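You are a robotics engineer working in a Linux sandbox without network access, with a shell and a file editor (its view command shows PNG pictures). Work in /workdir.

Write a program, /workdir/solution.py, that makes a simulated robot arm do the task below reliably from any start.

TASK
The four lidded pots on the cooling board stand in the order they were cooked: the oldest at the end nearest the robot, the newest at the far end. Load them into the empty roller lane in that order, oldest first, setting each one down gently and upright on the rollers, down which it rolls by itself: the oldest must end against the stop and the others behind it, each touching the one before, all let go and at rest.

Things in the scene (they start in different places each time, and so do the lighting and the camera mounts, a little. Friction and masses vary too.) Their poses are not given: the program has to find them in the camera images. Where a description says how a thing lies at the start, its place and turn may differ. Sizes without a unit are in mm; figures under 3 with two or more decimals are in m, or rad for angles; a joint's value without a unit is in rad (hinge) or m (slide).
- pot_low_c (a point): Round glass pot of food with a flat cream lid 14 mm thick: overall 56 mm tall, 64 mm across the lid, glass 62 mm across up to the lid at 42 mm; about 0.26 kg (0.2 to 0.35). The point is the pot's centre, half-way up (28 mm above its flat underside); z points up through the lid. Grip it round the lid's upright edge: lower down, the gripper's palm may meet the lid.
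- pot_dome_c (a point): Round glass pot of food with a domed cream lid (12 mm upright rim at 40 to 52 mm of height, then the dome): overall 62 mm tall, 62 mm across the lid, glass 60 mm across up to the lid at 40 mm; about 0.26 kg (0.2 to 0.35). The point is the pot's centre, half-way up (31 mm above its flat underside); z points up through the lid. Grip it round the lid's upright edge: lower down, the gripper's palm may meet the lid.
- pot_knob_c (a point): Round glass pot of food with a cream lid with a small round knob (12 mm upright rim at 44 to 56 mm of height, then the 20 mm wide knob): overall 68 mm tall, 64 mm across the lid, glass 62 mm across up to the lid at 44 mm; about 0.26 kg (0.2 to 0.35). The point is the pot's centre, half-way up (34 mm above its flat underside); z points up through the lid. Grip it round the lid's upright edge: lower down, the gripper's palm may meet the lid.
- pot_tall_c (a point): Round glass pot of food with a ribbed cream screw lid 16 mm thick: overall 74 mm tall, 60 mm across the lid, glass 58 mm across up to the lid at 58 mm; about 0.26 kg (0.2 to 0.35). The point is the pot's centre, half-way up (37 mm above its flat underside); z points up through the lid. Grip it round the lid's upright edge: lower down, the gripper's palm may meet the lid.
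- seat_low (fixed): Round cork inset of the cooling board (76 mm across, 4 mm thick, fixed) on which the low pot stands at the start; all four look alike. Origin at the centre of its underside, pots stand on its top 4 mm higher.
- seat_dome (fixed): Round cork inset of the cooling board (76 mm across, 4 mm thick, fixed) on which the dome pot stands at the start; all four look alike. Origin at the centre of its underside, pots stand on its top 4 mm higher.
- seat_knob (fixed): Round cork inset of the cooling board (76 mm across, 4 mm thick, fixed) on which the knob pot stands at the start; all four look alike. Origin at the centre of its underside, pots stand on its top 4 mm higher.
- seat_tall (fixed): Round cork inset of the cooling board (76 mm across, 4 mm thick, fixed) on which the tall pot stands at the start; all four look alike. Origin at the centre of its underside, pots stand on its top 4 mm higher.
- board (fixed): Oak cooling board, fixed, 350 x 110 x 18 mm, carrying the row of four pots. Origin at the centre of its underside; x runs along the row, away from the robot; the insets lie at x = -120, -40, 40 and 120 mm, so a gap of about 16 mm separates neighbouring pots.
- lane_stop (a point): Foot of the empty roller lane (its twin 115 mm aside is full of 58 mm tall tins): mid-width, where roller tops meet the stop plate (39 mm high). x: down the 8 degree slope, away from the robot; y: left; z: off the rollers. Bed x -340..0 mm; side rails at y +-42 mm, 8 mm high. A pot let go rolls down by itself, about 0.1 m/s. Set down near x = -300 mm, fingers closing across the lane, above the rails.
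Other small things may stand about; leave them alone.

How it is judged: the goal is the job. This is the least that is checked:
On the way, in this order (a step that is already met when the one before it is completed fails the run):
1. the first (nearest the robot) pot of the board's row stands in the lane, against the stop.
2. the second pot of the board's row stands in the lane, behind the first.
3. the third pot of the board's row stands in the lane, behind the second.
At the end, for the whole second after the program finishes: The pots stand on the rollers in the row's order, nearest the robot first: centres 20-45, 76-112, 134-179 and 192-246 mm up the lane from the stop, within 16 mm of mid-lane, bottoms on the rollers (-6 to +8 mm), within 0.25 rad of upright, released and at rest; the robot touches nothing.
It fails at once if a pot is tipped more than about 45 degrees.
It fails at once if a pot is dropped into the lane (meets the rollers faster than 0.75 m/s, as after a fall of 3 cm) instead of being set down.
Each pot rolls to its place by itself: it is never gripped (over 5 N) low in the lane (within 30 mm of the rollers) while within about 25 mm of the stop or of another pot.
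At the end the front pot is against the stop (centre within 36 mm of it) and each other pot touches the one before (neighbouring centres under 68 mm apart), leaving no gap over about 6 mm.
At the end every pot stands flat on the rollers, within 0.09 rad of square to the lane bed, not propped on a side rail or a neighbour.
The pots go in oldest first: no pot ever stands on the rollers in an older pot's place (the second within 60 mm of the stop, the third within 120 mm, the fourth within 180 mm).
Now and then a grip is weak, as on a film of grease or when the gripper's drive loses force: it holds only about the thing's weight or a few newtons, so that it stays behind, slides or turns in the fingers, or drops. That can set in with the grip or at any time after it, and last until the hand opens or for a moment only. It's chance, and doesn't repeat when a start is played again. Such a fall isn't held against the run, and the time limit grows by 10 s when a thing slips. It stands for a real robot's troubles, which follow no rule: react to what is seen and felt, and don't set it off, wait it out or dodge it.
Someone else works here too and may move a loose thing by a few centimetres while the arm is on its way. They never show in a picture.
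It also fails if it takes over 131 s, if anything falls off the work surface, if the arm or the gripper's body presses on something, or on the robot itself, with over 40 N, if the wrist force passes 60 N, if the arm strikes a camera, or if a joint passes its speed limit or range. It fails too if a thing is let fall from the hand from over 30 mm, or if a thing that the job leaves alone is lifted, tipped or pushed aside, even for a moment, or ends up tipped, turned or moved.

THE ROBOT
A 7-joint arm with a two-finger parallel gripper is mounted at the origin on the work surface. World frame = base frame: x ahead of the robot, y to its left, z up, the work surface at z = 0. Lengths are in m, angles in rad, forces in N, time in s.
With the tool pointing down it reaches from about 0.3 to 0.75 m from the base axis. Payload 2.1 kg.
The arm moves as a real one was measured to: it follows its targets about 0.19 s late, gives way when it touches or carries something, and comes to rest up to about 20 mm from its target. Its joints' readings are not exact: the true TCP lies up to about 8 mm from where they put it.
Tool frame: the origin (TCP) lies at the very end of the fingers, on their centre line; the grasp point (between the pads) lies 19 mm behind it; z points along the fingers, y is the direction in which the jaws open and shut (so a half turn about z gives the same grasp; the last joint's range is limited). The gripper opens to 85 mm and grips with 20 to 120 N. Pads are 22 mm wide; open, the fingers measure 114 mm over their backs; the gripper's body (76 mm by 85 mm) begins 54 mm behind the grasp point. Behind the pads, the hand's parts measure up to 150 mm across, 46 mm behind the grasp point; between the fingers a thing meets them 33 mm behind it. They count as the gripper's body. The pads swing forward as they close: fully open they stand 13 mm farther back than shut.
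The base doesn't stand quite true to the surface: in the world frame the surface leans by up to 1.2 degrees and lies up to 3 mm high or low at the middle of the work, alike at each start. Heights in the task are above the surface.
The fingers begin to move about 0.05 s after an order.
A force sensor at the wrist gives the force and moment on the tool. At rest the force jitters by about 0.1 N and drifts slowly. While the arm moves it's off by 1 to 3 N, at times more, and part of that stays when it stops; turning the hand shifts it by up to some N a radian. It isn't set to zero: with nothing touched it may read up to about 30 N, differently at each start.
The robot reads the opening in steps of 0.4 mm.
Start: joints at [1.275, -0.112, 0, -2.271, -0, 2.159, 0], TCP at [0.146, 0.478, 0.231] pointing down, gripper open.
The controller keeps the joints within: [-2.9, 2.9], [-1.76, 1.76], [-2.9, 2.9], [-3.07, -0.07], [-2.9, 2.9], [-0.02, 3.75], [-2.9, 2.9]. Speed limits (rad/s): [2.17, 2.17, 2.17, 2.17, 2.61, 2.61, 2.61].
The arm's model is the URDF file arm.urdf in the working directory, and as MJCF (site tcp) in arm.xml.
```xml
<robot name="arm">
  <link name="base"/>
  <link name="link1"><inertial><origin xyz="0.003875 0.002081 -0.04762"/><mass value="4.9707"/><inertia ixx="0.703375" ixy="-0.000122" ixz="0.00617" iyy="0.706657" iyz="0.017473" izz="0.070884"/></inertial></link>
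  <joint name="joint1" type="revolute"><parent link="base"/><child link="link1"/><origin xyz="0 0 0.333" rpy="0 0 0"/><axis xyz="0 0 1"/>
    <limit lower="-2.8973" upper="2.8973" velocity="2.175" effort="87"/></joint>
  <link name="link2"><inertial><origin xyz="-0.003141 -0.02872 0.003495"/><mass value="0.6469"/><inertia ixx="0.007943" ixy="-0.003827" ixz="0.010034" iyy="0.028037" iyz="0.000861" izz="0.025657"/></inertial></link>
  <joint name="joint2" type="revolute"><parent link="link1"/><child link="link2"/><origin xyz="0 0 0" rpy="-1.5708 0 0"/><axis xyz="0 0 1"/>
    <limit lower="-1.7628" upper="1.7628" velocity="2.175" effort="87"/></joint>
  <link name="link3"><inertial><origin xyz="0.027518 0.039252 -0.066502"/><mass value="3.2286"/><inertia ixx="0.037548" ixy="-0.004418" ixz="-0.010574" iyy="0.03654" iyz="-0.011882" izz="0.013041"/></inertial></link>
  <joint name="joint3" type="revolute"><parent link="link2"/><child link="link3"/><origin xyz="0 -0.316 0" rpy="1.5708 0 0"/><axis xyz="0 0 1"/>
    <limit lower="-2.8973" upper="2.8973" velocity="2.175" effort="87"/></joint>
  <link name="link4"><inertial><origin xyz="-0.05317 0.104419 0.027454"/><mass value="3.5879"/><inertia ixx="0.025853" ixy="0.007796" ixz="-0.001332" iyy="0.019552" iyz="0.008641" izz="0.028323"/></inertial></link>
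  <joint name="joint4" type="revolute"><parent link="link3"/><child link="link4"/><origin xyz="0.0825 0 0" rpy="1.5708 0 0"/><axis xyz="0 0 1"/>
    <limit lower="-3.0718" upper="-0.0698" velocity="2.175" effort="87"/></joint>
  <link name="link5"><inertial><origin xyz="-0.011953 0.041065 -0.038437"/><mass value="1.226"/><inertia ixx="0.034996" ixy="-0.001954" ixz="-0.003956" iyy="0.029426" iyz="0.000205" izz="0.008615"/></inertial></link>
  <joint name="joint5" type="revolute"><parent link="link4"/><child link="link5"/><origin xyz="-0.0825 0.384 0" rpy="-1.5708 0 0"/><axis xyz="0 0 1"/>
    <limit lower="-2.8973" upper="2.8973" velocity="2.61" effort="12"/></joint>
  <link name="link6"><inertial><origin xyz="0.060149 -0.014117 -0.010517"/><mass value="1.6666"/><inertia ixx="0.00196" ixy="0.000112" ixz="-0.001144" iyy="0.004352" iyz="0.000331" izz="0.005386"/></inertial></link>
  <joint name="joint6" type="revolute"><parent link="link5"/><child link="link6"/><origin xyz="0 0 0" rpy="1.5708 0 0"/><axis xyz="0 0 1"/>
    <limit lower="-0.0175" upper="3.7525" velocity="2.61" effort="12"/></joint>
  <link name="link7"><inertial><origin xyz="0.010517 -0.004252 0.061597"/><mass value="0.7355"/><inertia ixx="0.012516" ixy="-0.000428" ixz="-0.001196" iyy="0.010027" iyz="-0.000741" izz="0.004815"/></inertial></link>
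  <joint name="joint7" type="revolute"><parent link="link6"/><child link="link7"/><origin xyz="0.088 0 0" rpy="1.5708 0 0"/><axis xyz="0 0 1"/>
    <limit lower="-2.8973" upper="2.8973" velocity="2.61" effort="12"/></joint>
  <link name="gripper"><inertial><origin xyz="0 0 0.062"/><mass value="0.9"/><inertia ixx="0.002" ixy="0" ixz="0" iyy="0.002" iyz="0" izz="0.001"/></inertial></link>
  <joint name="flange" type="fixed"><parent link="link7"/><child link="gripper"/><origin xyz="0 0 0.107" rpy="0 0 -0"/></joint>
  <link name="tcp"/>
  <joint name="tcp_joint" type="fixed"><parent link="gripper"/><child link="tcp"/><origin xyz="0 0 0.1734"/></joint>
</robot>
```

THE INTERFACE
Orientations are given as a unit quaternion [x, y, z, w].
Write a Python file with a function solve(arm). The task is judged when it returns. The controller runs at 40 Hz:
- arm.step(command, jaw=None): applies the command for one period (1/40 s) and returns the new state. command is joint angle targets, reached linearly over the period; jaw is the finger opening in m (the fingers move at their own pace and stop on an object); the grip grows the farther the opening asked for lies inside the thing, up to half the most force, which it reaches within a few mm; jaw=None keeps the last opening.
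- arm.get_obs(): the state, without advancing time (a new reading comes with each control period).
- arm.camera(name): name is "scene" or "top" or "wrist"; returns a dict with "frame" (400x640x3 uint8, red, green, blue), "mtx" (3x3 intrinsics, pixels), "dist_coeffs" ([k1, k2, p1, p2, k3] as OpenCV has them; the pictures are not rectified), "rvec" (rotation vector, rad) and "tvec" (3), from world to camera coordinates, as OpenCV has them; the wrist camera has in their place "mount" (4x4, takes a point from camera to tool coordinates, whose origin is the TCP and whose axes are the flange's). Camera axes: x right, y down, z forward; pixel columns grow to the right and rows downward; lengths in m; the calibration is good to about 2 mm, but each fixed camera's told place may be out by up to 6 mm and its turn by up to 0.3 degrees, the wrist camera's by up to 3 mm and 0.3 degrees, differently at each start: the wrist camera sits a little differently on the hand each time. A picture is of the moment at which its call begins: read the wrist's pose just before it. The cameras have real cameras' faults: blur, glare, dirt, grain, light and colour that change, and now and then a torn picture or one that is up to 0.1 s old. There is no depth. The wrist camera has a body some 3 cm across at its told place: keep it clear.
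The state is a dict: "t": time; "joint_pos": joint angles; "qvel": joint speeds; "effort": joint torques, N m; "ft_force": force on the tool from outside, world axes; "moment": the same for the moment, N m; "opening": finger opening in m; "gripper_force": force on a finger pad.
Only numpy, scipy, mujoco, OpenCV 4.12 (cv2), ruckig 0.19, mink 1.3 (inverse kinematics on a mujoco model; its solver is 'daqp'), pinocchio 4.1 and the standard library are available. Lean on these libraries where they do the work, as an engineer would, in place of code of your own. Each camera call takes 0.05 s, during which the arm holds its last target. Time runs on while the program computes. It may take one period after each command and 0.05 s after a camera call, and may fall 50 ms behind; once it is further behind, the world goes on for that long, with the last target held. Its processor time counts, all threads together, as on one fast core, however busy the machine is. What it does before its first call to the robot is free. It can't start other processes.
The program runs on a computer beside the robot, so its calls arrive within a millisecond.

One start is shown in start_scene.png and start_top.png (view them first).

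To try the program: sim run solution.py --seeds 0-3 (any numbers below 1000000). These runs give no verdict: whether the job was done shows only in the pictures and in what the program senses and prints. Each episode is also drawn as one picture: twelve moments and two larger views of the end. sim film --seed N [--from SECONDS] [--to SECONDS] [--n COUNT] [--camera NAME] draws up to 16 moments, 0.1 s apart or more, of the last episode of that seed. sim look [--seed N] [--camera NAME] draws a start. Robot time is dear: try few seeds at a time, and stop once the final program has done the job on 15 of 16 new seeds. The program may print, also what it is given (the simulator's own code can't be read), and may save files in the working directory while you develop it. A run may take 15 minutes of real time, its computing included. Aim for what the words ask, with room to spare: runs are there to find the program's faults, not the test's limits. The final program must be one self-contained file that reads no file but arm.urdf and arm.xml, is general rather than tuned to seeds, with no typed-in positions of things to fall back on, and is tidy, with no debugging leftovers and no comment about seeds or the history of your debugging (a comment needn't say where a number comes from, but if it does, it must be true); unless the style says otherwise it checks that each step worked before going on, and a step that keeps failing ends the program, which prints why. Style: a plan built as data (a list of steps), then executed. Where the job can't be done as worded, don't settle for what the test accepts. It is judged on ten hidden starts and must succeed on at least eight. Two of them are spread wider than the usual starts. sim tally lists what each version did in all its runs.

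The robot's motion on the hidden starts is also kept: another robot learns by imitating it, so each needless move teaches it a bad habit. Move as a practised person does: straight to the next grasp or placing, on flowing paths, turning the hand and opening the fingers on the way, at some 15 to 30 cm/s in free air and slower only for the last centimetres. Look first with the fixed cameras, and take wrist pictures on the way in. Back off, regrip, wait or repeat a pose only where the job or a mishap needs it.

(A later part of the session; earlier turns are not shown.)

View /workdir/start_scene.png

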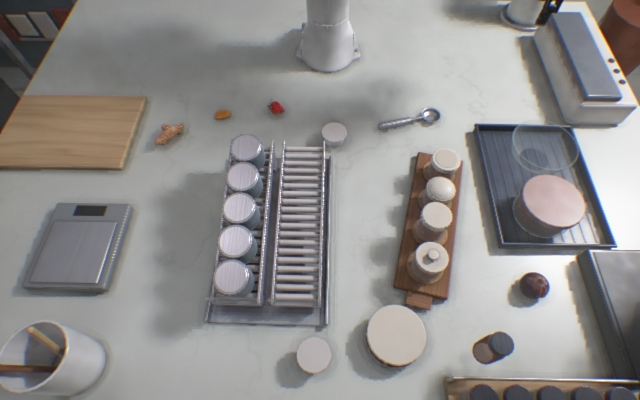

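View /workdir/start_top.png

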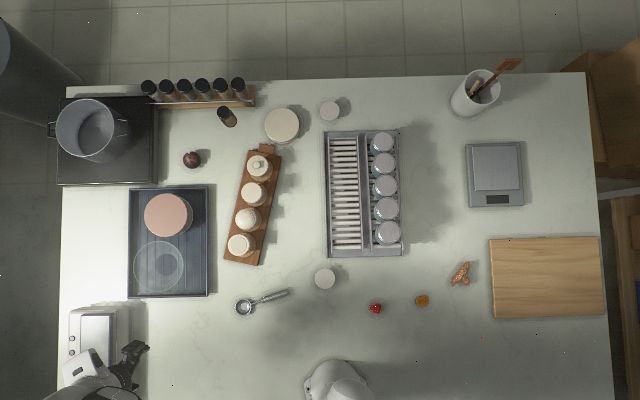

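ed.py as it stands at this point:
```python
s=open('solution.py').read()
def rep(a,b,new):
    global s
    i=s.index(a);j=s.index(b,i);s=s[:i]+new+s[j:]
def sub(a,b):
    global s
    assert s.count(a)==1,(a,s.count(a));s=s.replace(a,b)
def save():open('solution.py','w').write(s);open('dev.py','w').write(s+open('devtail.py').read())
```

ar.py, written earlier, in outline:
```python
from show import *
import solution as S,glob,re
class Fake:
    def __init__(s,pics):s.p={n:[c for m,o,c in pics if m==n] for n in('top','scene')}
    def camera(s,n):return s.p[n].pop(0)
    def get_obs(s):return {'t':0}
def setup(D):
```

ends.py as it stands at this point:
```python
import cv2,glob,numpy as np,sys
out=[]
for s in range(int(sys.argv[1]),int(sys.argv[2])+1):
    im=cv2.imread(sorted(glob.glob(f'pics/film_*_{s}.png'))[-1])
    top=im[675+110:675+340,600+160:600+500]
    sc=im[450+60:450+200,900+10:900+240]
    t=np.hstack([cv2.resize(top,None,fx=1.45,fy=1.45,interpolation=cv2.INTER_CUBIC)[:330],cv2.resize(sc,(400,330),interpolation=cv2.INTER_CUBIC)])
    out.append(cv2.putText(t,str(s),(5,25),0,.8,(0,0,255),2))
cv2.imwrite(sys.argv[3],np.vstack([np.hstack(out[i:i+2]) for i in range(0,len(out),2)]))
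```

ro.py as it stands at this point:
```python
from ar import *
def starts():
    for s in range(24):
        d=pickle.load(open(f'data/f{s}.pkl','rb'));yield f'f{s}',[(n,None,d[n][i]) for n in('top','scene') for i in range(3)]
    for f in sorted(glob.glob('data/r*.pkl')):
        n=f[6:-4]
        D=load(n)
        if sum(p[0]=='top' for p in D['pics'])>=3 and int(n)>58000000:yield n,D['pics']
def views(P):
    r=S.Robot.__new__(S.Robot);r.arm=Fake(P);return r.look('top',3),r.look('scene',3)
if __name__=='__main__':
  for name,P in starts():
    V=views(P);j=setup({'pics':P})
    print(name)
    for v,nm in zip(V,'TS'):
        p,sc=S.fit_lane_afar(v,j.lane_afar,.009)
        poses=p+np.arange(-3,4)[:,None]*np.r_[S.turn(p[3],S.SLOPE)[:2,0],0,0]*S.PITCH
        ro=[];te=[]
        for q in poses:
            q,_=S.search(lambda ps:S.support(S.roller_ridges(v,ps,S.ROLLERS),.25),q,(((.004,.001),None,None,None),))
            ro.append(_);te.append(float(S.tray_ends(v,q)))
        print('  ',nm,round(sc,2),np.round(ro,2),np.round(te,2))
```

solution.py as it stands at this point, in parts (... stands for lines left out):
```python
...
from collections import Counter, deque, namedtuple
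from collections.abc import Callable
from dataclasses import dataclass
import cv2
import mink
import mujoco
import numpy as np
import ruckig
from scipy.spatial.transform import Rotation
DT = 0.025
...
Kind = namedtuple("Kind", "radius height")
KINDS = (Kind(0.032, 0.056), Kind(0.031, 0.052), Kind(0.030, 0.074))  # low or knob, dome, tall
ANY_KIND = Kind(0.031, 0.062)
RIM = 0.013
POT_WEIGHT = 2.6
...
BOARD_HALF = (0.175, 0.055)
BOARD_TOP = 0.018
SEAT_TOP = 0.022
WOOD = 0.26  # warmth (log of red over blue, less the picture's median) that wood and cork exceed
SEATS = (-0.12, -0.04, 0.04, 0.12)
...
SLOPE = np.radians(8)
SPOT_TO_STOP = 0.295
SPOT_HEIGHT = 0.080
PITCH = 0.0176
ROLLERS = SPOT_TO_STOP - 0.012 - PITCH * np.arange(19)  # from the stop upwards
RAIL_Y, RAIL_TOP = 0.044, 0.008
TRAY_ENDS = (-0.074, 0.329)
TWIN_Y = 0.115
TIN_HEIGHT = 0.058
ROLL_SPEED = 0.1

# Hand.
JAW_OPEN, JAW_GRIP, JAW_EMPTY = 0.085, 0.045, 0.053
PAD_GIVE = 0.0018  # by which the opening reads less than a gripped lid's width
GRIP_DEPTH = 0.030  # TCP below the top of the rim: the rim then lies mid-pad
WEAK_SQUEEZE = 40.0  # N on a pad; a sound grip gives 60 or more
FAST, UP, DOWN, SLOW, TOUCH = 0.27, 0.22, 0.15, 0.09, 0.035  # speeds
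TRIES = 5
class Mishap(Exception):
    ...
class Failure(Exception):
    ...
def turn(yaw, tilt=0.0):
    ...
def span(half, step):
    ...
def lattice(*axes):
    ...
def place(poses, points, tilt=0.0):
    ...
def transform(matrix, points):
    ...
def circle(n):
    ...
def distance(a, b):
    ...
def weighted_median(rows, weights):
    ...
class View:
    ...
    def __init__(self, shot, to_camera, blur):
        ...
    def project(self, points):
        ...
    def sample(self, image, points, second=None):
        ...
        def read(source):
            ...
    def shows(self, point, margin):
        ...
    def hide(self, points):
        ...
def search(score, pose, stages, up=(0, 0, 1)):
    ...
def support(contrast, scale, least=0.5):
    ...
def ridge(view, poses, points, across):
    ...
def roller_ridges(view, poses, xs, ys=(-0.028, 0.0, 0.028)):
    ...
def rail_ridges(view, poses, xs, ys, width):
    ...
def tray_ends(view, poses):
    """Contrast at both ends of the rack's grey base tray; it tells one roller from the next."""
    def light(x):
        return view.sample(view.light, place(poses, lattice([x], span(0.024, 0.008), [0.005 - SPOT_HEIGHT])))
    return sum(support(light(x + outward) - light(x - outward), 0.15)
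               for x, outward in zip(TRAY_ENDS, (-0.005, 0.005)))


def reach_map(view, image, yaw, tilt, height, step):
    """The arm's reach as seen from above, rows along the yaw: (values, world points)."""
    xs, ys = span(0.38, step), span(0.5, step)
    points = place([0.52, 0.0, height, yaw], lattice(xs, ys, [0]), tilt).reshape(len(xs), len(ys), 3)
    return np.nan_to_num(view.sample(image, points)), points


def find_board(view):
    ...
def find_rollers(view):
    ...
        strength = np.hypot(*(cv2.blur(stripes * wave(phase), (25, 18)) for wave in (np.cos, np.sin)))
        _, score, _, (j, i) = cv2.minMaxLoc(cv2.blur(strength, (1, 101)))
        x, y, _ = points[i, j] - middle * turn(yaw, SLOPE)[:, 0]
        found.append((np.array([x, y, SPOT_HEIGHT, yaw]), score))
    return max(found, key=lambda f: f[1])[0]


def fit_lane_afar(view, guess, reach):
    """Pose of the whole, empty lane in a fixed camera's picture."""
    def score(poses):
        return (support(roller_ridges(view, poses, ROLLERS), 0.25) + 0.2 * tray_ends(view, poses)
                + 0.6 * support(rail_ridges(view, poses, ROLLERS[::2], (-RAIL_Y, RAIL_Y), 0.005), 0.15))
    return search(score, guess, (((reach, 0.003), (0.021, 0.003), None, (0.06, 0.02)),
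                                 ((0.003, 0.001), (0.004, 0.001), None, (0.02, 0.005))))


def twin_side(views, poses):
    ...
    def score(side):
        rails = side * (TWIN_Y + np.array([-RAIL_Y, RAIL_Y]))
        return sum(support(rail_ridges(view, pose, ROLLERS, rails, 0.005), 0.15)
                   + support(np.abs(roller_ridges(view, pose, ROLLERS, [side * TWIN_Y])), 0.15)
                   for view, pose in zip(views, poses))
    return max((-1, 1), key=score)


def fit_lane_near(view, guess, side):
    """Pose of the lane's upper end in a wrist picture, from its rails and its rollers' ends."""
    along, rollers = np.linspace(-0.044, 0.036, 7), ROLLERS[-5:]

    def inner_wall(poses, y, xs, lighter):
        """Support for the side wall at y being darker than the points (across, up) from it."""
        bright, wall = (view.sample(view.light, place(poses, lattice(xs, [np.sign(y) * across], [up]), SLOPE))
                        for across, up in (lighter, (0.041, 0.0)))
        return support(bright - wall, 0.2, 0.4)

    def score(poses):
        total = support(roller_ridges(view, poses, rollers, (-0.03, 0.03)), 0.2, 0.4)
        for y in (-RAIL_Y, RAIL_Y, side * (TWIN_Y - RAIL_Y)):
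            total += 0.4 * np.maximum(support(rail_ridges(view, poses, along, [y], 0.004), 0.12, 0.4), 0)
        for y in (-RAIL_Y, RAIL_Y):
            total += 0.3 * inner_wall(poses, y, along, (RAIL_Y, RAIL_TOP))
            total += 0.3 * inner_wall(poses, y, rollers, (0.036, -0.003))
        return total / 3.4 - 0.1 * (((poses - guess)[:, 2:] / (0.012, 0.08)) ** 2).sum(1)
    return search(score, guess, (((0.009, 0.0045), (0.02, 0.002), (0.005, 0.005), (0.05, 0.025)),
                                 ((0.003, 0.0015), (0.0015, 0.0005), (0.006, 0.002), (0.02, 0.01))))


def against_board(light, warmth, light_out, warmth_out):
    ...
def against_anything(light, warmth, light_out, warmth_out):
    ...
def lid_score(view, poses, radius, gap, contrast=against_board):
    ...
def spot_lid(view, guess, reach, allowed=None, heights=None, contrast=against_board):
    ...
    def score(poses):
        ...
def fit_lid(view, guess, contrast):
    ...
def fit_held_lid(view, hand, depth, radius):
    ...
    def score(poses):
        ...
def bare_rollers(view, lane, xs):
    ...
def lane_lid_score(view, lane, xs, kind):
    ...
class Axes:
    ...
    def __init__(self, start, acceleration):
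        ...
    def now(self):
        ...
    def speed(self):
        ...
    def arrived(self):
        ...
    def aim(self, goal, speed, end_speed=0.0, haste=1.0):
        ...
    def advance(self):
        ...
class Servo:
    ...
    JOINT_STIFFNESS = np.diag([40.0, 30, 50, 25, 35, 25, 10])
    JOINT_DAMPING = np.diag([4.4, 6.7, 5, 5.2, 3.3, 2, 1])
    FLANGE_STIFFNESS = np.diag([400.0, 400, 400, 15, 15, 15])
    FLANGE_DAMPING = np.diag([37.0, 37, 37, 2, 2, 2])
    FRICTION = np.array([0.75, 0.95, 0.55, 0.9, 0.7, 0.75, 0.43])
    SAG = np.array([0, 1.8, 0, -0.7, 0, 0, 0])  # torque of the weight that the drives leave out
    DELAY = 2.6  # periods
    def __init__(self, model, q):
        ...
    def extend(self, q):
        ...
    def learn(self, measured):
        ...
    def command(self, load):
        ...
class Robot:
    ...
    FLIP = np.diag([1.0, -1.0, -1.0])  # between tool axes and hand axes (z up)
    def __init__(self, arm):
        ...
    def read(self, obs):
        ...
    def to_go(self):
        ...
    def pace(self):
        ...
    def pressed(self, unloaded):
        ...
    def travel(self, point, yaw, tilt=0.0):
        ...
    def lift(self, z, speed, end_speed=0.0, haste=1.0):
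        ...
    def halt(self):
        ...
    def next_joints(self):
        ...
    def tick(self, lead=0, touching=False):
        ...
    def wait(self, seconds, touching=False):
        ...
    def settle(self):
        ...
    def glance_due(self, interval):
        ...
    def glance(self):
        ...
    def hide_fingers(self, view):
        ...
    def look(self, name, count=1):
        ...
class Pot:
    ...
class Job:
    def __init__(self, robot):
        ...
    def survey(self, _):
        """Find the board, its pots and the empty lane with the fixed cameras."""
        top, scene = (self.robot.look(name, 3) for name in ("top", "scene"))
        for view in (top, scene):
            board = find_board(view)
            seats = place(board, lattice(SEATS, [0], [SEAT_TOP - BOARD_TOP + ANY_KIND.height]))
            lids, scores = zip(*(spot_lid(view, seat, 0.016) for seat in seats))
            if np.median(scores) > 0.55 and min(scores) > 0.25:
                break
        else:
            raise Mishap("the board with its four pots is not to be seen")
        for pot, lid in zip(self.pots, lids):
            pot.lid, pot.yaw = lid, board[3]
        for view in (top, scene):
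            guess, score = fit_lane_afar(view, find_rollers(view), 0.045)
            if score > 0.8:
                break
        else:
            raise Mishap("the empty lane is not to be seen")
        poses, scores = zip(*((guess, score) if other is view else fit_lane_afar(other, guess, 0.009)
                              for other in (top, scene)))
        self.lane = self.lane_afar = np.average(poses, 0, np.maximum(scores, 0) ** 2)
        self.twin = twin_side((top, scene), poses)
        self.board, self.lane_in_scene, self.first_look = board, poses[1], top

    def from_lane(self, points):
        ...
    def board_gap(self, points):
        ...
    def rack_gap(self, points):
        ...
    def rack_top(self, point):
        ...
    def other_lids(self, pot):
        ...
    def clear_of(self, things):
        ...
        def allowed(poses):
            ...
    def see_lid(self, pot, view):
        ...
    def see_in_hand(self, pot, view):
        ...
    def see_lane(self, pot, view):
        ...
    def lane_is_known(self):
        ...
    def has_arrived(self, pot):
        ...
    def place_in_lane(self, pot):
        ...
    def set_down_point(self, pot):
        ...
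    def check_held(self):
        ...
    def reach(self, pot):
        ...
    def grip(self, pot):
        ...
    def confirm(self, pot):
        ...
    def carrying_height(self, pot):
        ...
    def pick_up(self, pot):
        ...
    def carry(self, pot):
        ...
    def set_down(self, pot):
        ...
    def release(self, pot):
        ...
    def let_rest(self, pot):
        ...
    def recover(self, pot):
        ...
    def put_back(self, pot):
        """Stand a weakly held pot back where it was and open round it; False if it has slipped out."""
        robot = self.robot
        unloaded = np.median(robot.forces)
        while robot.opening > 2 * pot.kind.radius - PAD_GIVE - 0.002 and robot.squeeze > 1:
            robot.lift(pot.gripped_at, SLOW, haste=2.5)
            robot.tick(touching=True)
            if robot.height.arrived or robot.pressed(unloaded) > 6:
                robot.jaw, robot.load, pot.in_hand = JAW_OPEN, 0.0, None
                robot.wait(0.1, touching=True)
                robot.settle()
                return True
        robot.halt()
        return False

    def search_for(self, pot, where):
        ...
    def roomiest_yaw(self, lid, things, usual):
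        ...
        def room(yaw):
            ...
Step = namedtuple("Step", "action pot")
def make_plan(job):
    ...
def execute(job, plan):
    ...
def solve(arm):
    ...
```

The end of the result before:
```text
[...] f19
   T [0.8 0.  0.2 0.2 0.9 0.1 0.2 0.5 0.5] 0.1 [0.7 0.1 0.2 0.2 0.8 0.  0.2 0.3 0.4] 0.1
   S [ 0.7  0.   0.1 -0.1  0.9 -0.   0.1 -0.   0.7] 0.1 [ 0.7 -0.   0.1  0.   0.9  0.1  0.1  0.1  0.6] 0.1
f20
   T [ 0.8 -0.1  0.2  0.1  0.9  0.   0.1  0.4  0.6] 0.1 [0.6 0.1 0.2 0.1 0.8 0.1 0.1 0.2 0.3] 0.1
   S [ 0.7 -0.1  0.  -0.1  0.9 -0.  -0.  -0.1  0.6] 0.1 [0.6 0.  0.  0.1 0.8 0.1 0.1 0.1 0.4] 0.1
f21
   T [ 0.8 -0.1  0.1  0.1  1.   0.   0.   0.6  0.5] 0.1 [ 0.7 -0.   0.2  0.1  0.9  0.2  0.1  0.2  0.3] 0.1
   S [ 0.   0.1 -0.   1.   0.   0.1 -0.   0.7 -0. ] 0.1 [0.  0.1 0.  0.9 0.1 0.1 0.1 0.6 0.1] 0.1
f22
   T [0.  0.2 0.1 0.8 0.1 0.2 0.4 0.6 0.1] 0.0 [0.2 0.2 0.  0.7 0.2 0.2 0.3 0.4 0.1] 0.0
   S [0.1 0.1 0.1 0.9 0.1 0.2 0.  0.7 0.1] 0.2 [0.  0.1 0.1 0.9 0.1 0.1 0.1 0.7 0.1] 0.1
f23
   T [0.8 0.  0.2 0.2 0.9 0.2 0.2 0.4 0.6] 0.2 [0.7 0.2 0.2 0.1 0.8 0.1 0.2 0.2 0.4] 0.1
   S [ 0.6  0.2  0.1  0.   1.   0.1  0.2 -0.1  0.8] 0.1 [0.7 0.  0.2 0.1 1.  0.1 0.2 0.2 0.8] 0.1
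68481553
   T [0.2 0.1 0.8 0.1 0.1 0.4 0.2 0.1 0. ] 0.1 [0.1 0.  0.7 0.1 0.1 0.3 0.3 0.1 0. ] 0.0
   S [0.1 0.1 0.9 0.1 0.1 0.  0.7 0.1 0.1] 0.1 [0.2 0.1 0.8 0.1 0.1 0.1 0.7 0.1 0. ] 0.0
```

```bash
cd /workdir && python - <<'E'
from ed import *
sub('''TIN_HEIGHT = 0.058
''','''TIN_HEIGHT, TIN_RADIUS = 0.058, 0.033
TINS = SPOT_TO_STOP - TIN_RADIUS * (1 + 2 * np.arange(5))  # from the twin's stop upwards
''')
sub('''"""Contrast at both ends of the rack's grey base tray; it tells one roller from the next."""''','''"""Contrast at both ends of the rack's grey base tray."""''')
sub('''def reach_map(''','''def tin_rims(view, poses, side):
    """Contrast round the tops of the twin lane's tins; it tells one roller from the next."""
    centres = lattice(TINS, [side * TWIN_Y], [TIN_HEIGHT])[:, None]
    rings = ((centres + radius * circle(12)).reshape(-1, 3) for radius in (TIN_RADIUS - 0.006, TIN_RADIUS))
    inside, outside = (view.sample(view.light, place(poses, ring, SLOPE)) for ring in rings)
    return support(inside - outside, 0.15)


def reach_map(''')
rep("def fit_lane_afar(","def fit_lane_near(",'''def fit_lane_afar(view, guess, reach, side):
    """Pose of the empty lane in a fixed camera's picture, with the tins to its left (+1) or right (-1)."""
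    def score(poses):
        return (support(roller_ridges(view, poses, ROLLERS), 0.25) + tin_rims(view, poses, side)
                + 0.6 * support(rail_ridges(view, poses, ROLLERS[::2], (-RAIL_Y, RAIL_Y), 0.005), 0.15)
                + 0.2 * tray_ends(view, poses))
    return search(score, guess, (((reach, 0.003), (0.021, 0.003), None, (0.06, 0.02)),
                                 ((0.003, 0.001), (0.004, 0.001), None, (0.02, 0.005))))


''')
rep('''            guess, score = fit_lane_afar(view, find_rollers(view), 0.045)''','''        self.board, self.lane_in_scene''','''            rough = find_rollers(view)
            fits = {side: fit_lane_afar(view, rough, 0.045, side) for side in (-1, 1)}
            self.twin = max(fits, key=lambda side: fits[side][1])
            guess, score = fits[self.twin]
            if score > 1.4:
                break
        else:
            raise Mishap("the empty lane is not to be seen")
        poses, scores = zip(*((guess, score) if other is view else fit_lane_afar(other, guess, 0.018, self.twin)
                              for other in (top, scene)))
        self.lane = self.lane_afar = np.average(poses, 0, np.maximum(scores, 0) ** 2)
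''')
sub('''            robot.lift(pot.gripped_at, SLOW, haste=2.5)
''','''            high = robot.height.now[0] > pot.gripped_at + 0.012
            robot.lift(pot.gripped_at, SLOW if high else TOUCH, haste=2.5)
''')
save()
E
cat > ro5.py <<'E'
from ro import *
import bak_v6 as O,time
for name,P in starts():
    if name[0]!='f' and name not in('68481553','62244118'):continue
    r=O.Robot.__new__(O.Robot);r.arm=Fake(P);o=O.Job(r);t=time.process_time();o.survey(None);t0=time.process_time()-t
    t=time.process_time();j=setup({'pics':P});t=time.process_time()-t
    V=views(P);out=[]
    for v in V:
        ro=S.find_rollers(v);f={s:S.fit_lane_afar(v,ro,.045,s) for s in(-1,1)}
        out+=[round(f[j.twin][1],2),round(f[-j.twin][1],2),int((ro-j.lane)[0]*1e3),int((f[j.twin][0]-j.lane)[0]*1e3),'|']
    print(name,j.twin==o.twin,((j.lane-o.lane)*1e3).round(),((j.lane_in_scene-j.lane)*1e3).round(),*out,round(t0,2),round(t,2))
E
python ro5.py
```

```text
f0 True [-19.  -0.   0.   3.] [-5. -2. -0.  5.] 2.35 1.42 9 4 | 2.25 1.38 6 -4 | 0.3 0.43
f1 True [-0.  1.  0. -4.] [ 2. -3. -0.  4.] 1.94 1.29 -5 -3 | 2.56 1.67 8 2 | 0.3 0.42
f2 True [ 0. -1.  0.  3.] [ 0. -2. -0.  3.] 2.25 1.43 0 0 | 2.06 1.55 9 0 | 0.28 0.41
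f3 True [-0. -0.  0. -0.] [0. 2. 0. 7.] 2.39 1.45 6 0 | 2.4 1.6 11 0 | 0.27 0.4
f4 True [ 0. -1.  0.  6.] [ 1. -1.  0.  8.] 2.58 1.78 1 0 | 2.36 1.55 24 1 | 0.28 0.41
f5 True [-1. -1.  0.  5.] [-2.  2.  0.  8.] 2.46 1.59 6 1 | 2.3 1.56 14 -2 | 0.29 0.43
f6 True [-0.  0.  0.  2.] [ 2.  1. -0.  3.] 2.14 1.26 8 -1 | 2.01 1.4 29 1 | 0.29 0.42
f7 True [ 0. -0. -0.  0.] [4. 1. 0. 0.] 2.54 1.67 -1 -3 | 2.48 1.58 19 4 | 0.28 0.4
f8 True [-0.  1.  0. -0.] [-1.  1.  0.  3.] 2.51 1.77 2 1 | 2.45 1.63 14 -1 | 0.29 0.42
f9 True [-0. -0.  0.  0.] [-4. -0. -0.  5.] 2.56 1.77 3 3 | 2.34 1.47 6 -3 | 0.29 0.43
f10 True [-0.  0. -0. -2.] [1. 2. 0. 8.] 2.51 1.54 2 0 | 2.46 1.73 22 0 | 0.29 0.42
f11 True [-0. -1. -0.  3.] [ 2. -1.  0.  2.] 2.25 1.44 0 -1 | 2.28 1.45 14 2 | 0.28 0.43
f12 True [ 0. -1.  0.  3.] [ 2. -1. -0.  2.] 2.28 1.54 -1 -2 | 2.38 1.49 15 1 | 0.29 0.43
f13 True [-1.  0.  0. -2.] [-3. -1.  0.  2.] 2.17 1.43 5 3 | 2.3 1.65 8 -2 | 0.3 0.43
f14 True [ 0.  1.  0. -2.] [-0. -1.  0.  7.] 2.4 1.6 4 0 | 1.65 1.27 1 0 | 0.27 0.42
f15 True [-0. -0.  0.  2.] [ 0.  0.  0. -7.] 2.24 1.56 0 0 | 2.25 1.5 4 0 | 0.28 0.41
f16 True [-0. -1.  0.  3.] [3. 6. 0. 0.] 2.43 1.57 -4 -2 | 2.27 1.62 7 4 | 0.29 0.43
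f17 True [9. 1. 0. 0.] [ 5. -3.  0.  3.] 2.55 1.73 2 -4 | 2.44 1.62 15 5 | 0.29 0.41
f18 True [-0.  0. -0.  1.] [ 2.  2.  0. -6.] 2.33 1.55 0 -1 | 1.99 1.39 18 1 | 0.29 0.41
f19 True [-0.  0.  0.  0.] [1. 1. 0. 3.] 2.35 1.47 4 0 | 2.34 1.46 10 0 | 0.29 0.42
f20 True [ 0.  1.  0. -3.] [-4. -4. -0.  6.] 2.54 1.67 7 2 | 2.25 1.46 9 -3 | 0.29 0.42
f21 True [-9. -1.  0. -0.] [-5. -3. -0.  3.] 2.56 1.74 5 3 | 2.1 1.54 8 -4 | 0.28 0.41
f22 True [-18.   2.   0.   1.] [-2.  3.  0.  4.] 1.9 1.16 7 2 | 2.12 1.67 19 -2 | 0.29 0.41
f23 True [ 0.  0. -0. -2.] [-1.  4.  0.  2.] 2.31 1.63 3 0 | 2.46 1.55 14 0 | 0.28 0.42
62244118 True [-0.  1.  0. -0.] [ 2. -3.  0.  5.] 2.59 1.71 1 -2 | 2.45 1.66 18 2 | 0.24 0.42
68481553 True [-36.   3.   0.  -6.] [-0. -1.  0.  0.] 1.7 1.15 4 0 | 1.6 1.15 22 0 | 0.25 0.42
```

```bash
cd /workdir && sed -i 's/if score > 1.4:/if score > 1.2:/' solution.py && python - <<'E'
from ed import *
sub('''        poses, scores = zip(*((guess, score) if other is view else fit_lane_afar(other, guess, 0.018, self.twin)
                              for other in (top, scene)))
''','''        poses, scores = zip(*(
            (guess, score) if other is view else fit_lane_afar(other, guess, 0.018, self.twin)
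            for other in (top, scene)))
''')
save()
E
awk 'length>110' solution.py; cat > ar2.py <<'E'
from ar import *
for f in sorted(glob.glob('data/r*.pkl')):
    n=f[6:-4]
    if int(n)<55000000:continue
    D=load(n)
    if sum(p[0]=='top' for p in D['pics'])<3:continue
    j=setup(D);K=kinds(D);out=[]
    if len(K)>4:continue
    for p,(t,k) in zip(j.pots,K):p.kind=k
    for _,o,c in [p for p in D['pics'] if p[0]=='scene'][3:7]:
        i=sum(t<o['t'] for t,_ in K)-1;pot=j.pots[i]
        view=j.robot.look('scene');lane=j.lane_in_scene;x=j.place_in_lane(pot)
        there,short=(S.lane_lid_score(view,lane,xs,pot.kind) for xs in(x+S.span(.02,.002),np.arange(x-.026,-.02,-.002)))
        under=S.ROLLERS[np.abs(S.ROLLERS-x+.015)<pot.kind.radius]
        out.append(f'{i+1}:{S.bare_rollers(view,lane,under)} {there:.2f}/{short:.2f}')
    print(n,*out,sep='   ')
E
python ar2.py
```

```text
55680241
55680278
56683571   1:0 1.03/0.57
56683627   1:0 1.05/0.67
57548072   1:0 1.08/0.56   2:0 0.99/0.61   3:0 0.94/0.53   4:0 0.96/0.48
57548555   1:0 0.92/0.46   2:0 1.00/0.43   3:0 0.93/0.37   4:0 0.95/0.36
58045716   1:0 0.96/0.47   2:0 1.03/0.50   3:0 0.94/0.46   4:0 0.95/0.35
58045792   1:0 1.08/0.74   2:0 1.15/0.69   3:0 1.08/0.61   4:0 1.07/0.58
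58045994   1:0 1.05/0.76   2:1 1.01/0.71   3:0 0.98/0.75   4:0 0.89/0.71
58192720   1:0 1.04/0.59   2:0 0.99/0.43   3:0 1.06/0.47   4:0 1.03/0.37
58476729   1:0 1.14/0.61   2:0 1.15/0.62   3:0 1.07/0.55   4:0 1.02/0.46
58540026   1:0 0.97/0.67   2:0 0.94/0.54   3:0 0.92/0.56   3:0 0.95/0.55
58578998   1:0 1.09/0.63   2:0 1.03/0.59   3:0 0.80/0.61   4:0 0.80/0.55
62241218   1:0 1.05/0.58   2:1 0.94/0.63   2:0 0.90/0.62   3:0 0.86/0.62
62244118   1:0 0.91/0.62   2:0 1.00/0.63   3:0 1.02/0.61   4:0 0.84/0.44
62244455   1:0 1.11/0.62   2:1 1.08/0.66   3:0 1.00/0.66   4:0 0.90/0.58
62244623   1:1 0.92/0.57   2:1 0.87/0.61   3:0 1.03/0.55   4:0 0.83/0.47
68481553   1:0 0.88/0.57   1:0 0.90/0.57   1:0 0.92/0.57   1:0 0.92/0.57
```

```bash
cd /workdir && md5sum solution.py; sim run solution.py --seeds 300-307 > f4.txt 2>&1; cat f4.txt | sed 's/peaks.*limit)//' | grep -vE "drawn|printed"
```

```text
f15868869928815f1ba039a7cb50a95c  solution.py
seed 300: ran (29.25 s, 0.17 s of it while the program computed)
  : {'wrist_N': 6.47, 'joint_speed': 0.38}
    3.3 s, pot 1: the grip is weak
    All four pots are in the lane.
seed 301: ran (30.13 s, 0.18 s of it while the program computed)
  : {'wrist_N': 6.67, 'joint_speed': 0.32}
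    All four pots are in the lane.
seed 302: ran (32.32 s, 0.17 s of it while the program computed)
  : {'wrist_N': 7.62, 'joint_speed': 0.31}
    24.6 s, pot 4: the grip is weak
    All four pots are in the lane.
seed 303: ran (30.68 s, 0.18 s of it while the program computed)
  : {'wrist_N': 11.82, 'joint_speed': 0.35}
    22.9 s, pot 4: the grip is weak
    All four pots are in the lane.
seed 304: ran (32.92 s, 0.17 s of it while the program computed)
  : {'wrist_N': 6.56, 'joint_speed': 0.38}
    All four pots are in the lane.
seed 305: ran (33.2 s, 0.17 s of it while the program computed)
  : {'wrist_N': 7.45, 'joint_speed': 0.32}
    All four pots are in the lane.
seed 306: ran (27.7 s, 0.17 s of it while the program computed)
  : {'wrist_N': 5.57, 'joint_speed': 0.46}
    All four pots are in the lane.
seed 307: ran (31.85 s, 0.17 s of it while the program computed)
  : {'wrist_N': 6.65, 'joint_speed': 0.33}
    All four pots are in the lane.
8 run
```

```bash
cd /workdir && sim run solution.py --seeds 308-315 > f5.txt 2>&1; cat f5.txt | sed 's/peaks.*limit)//' | grep -vE "drawn|printed"; python ends.py 300 307 e1.png; python ends.py 308 315 e2.png
```

View /workdir/e1.png

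View /workdir/e2.png

```text
seed 308: ran (28.56 s, 0.18 s of it while the program computed)
  : {'wrist_N': 5.25, 'joint_speed': 0.38}
    All four pots are in the lane.
seed 309: ran (30.82 s, 0.17 s of it while the program computed)
  : {'wrist_N': 6.8, 'joint_speed': 0.36}
    All four pots are in the lane.
seed 310: ran (29.53 s, 0.18 s of it while the program computed)
  : {'wrist_N': 6.07, 'joint_speed': 0.39}
    9.4 s, pot 2: the grip is weak
    All four pots are in the lane.
seed 311: ran (32.17 s, 0.17 s of it while the program computed)
  : {'wrist_N': 6.79, 'joint_speed': 0.32}
    All four pots are in the lane.
seed 312: ran (28.2 s, 0.17 s of it while the program computed)
  : {'wrist_N': 5.98, 'joint_speed': 0.4}
    All four pots are in the lane.
seed 313: ran (31.24 s, 0.19 s of it while the program computed)
  : {'wrist_N': 6.97, 'joint_speed': 0.44}
    All four pots are in the lane.
seed 314: ran (31.06 s, 0.18 s of it while the program computed)
  : {'wrist_N': 6.75, 'joint_speed': 0.41}
    3.1 s, pot 1: the grip is weak
    10.6 s, pot 2: the grip is weak
    All four pots are in the lane.
seed 315: ran (30.02 s, 0.17 s of it while the program computed)
  : {'wrist_N': 5.78, 'joint_speed': 0.44}
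    22.8 s, pot 4: the grip is weak
    All four pots are in the lane.
8 run
```

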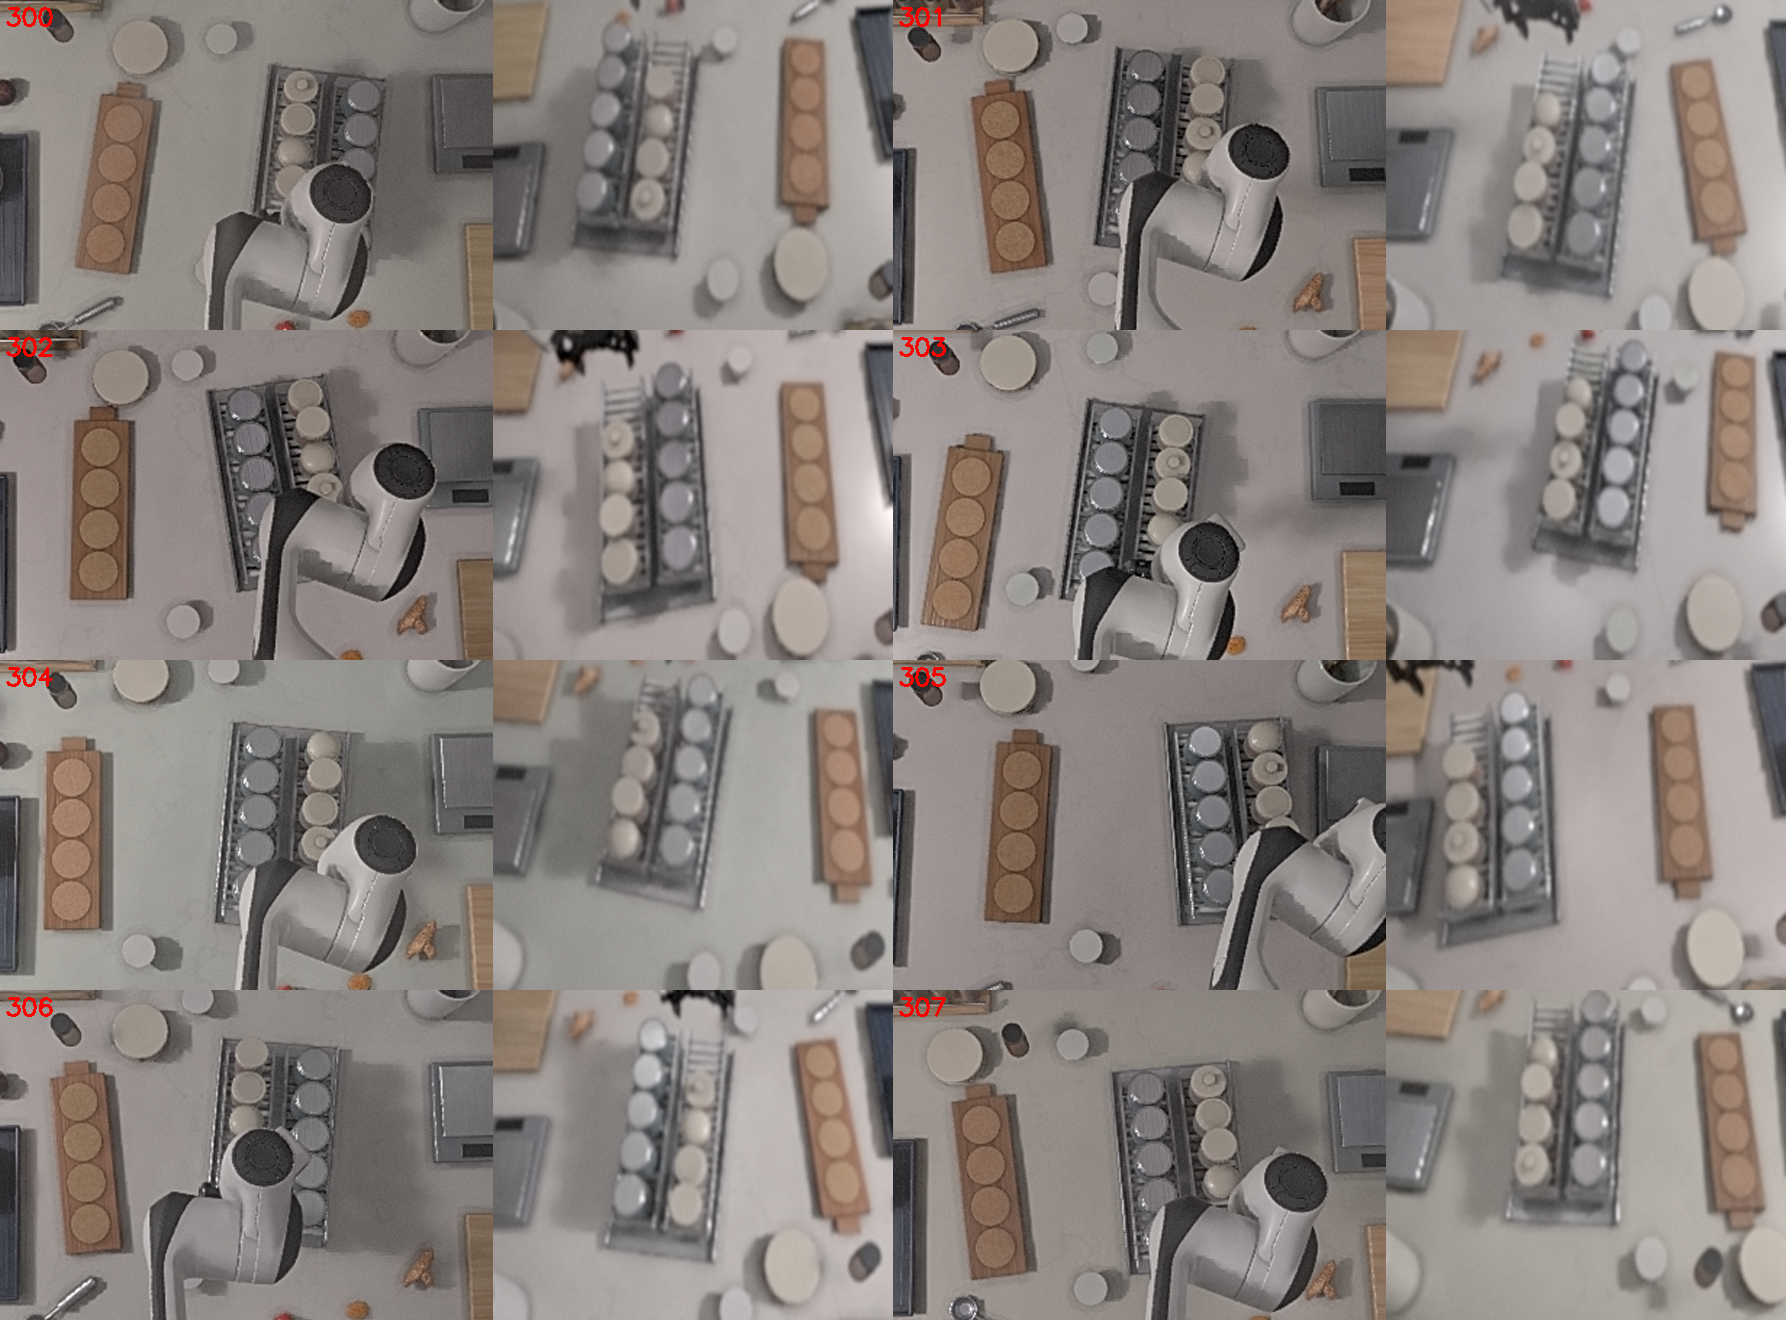

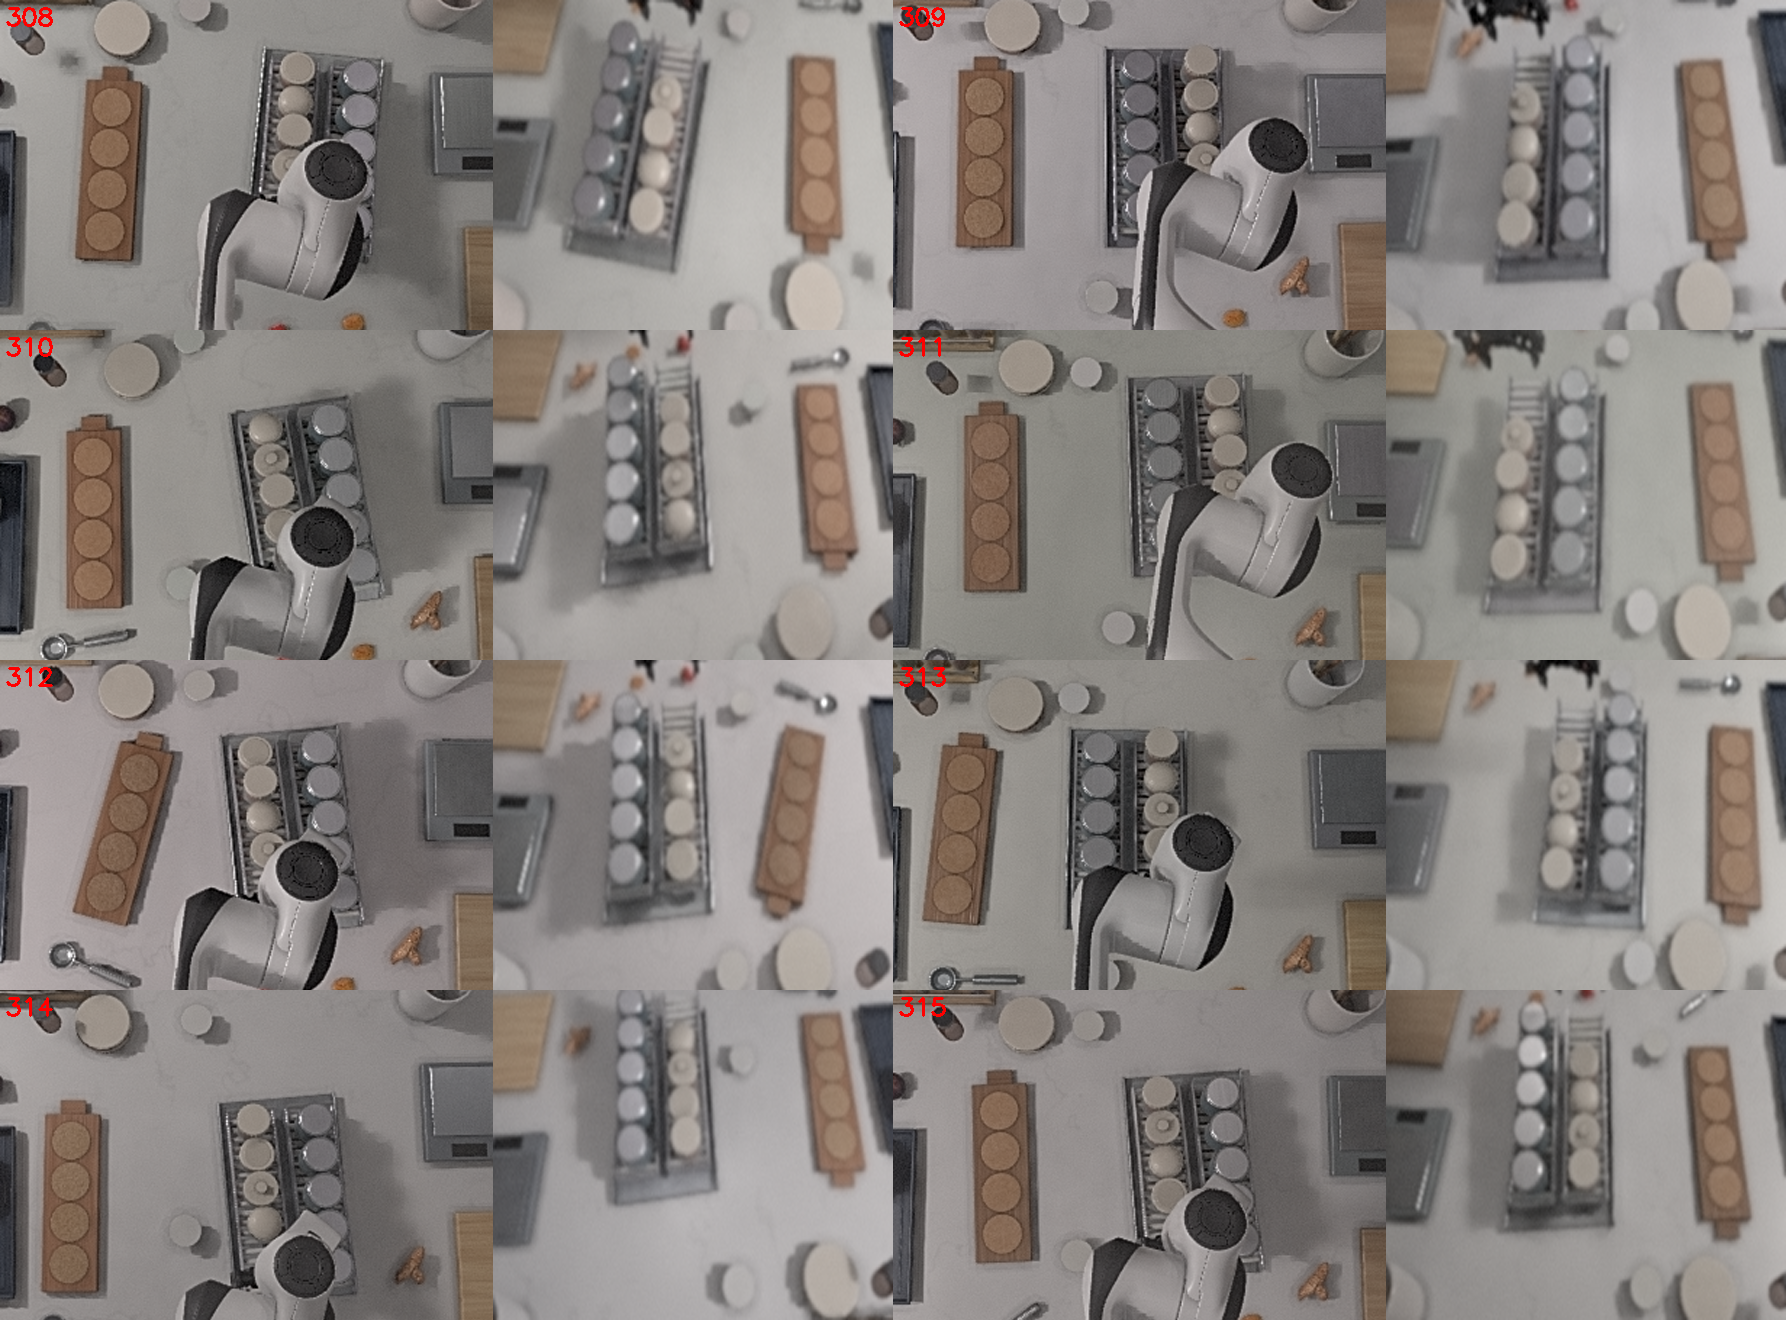

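```bash
cd /workdir && md5sum solution.py; sim tally | tail -40; grep -nE "print|open\(|seed|debug" solution.py; wc -l solution.py
```

```text
f15868869928815f1ba039a7cb50a95c  solution.py
versions 1-4: 29 runs
version 5, dev.py: 4 runs, on seeds 0-3; peak wrist force 46 N, highest fall 0 mm, largest shift of a thing to be left alone 0 mm
version 6, dev.py: 4 runs, on seeds 0-3; peak wrist force 28 N, highest fall 0 mm, largest shift of a thing to be left alone 0 mm
version 7, dev.py: 8 runs, on seeds 4-11; peak wrist force 7 N, highest fall 0 mm, largest shift of a thing to be left alone 0 mm
version 8, inj.py: 2 runs, on seeds 6-7; peak wrist force 6 N, highest fall 100 mm, largest shift of a thing to be left alone 301 mm
version 9, inj.py: 2 runs, on seeds 7-8; peak wrist force 6 N, highest fall 130 mm, largest shift of a thing to be left alone 14 mm
version 10, inj.py: 2 runs, on seeds 12-13; peak wrist force 7 N, highest fall 0 mm, largest shift of a thing to be left alone 0 mm
version 11, dev.py: 8 runs, on seeds 14-21; peak wrist force 60 N, highest fall 0 mm, largest shift of a thing to be left alone 0 mm
version 12, dev.py: 4 runs, on seeds 17,22-24; peak wrist force 7 N, highest fall 0 mm, largest shift of a thing to be left alone 0 mm
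version 13, solution.py: 16 runs, on seeds 100-115; peak wrist force 8 N, highest fall 0 mm, largest shift of a thing to be left alone 0 mm
version 14, solution.py: 8 runs, on seeds 200-207; peak wrist force 19 N, highest fall 0 mm, largest shift of a thing to be left alone 0 mm
version 15, dev.py: 1 runs, on seeds 207; peak wrist force 7 N, highest fall 0 mm, largest shift of a thing to be left alone 0 mm
version 16, solution.py as it stands: 16 runs, on seeds 300-315; peak wrist force 12 N, highest fall 0 mm, largest shift of a thing to be left alone 0 mm
945:            print(f"{job.robot.time:.1f} s, {subject}: {mishap}")
958:        print("All four pots are in the lane.")
960:        print(f"Stopped: {failure}")
962 solution.py
```

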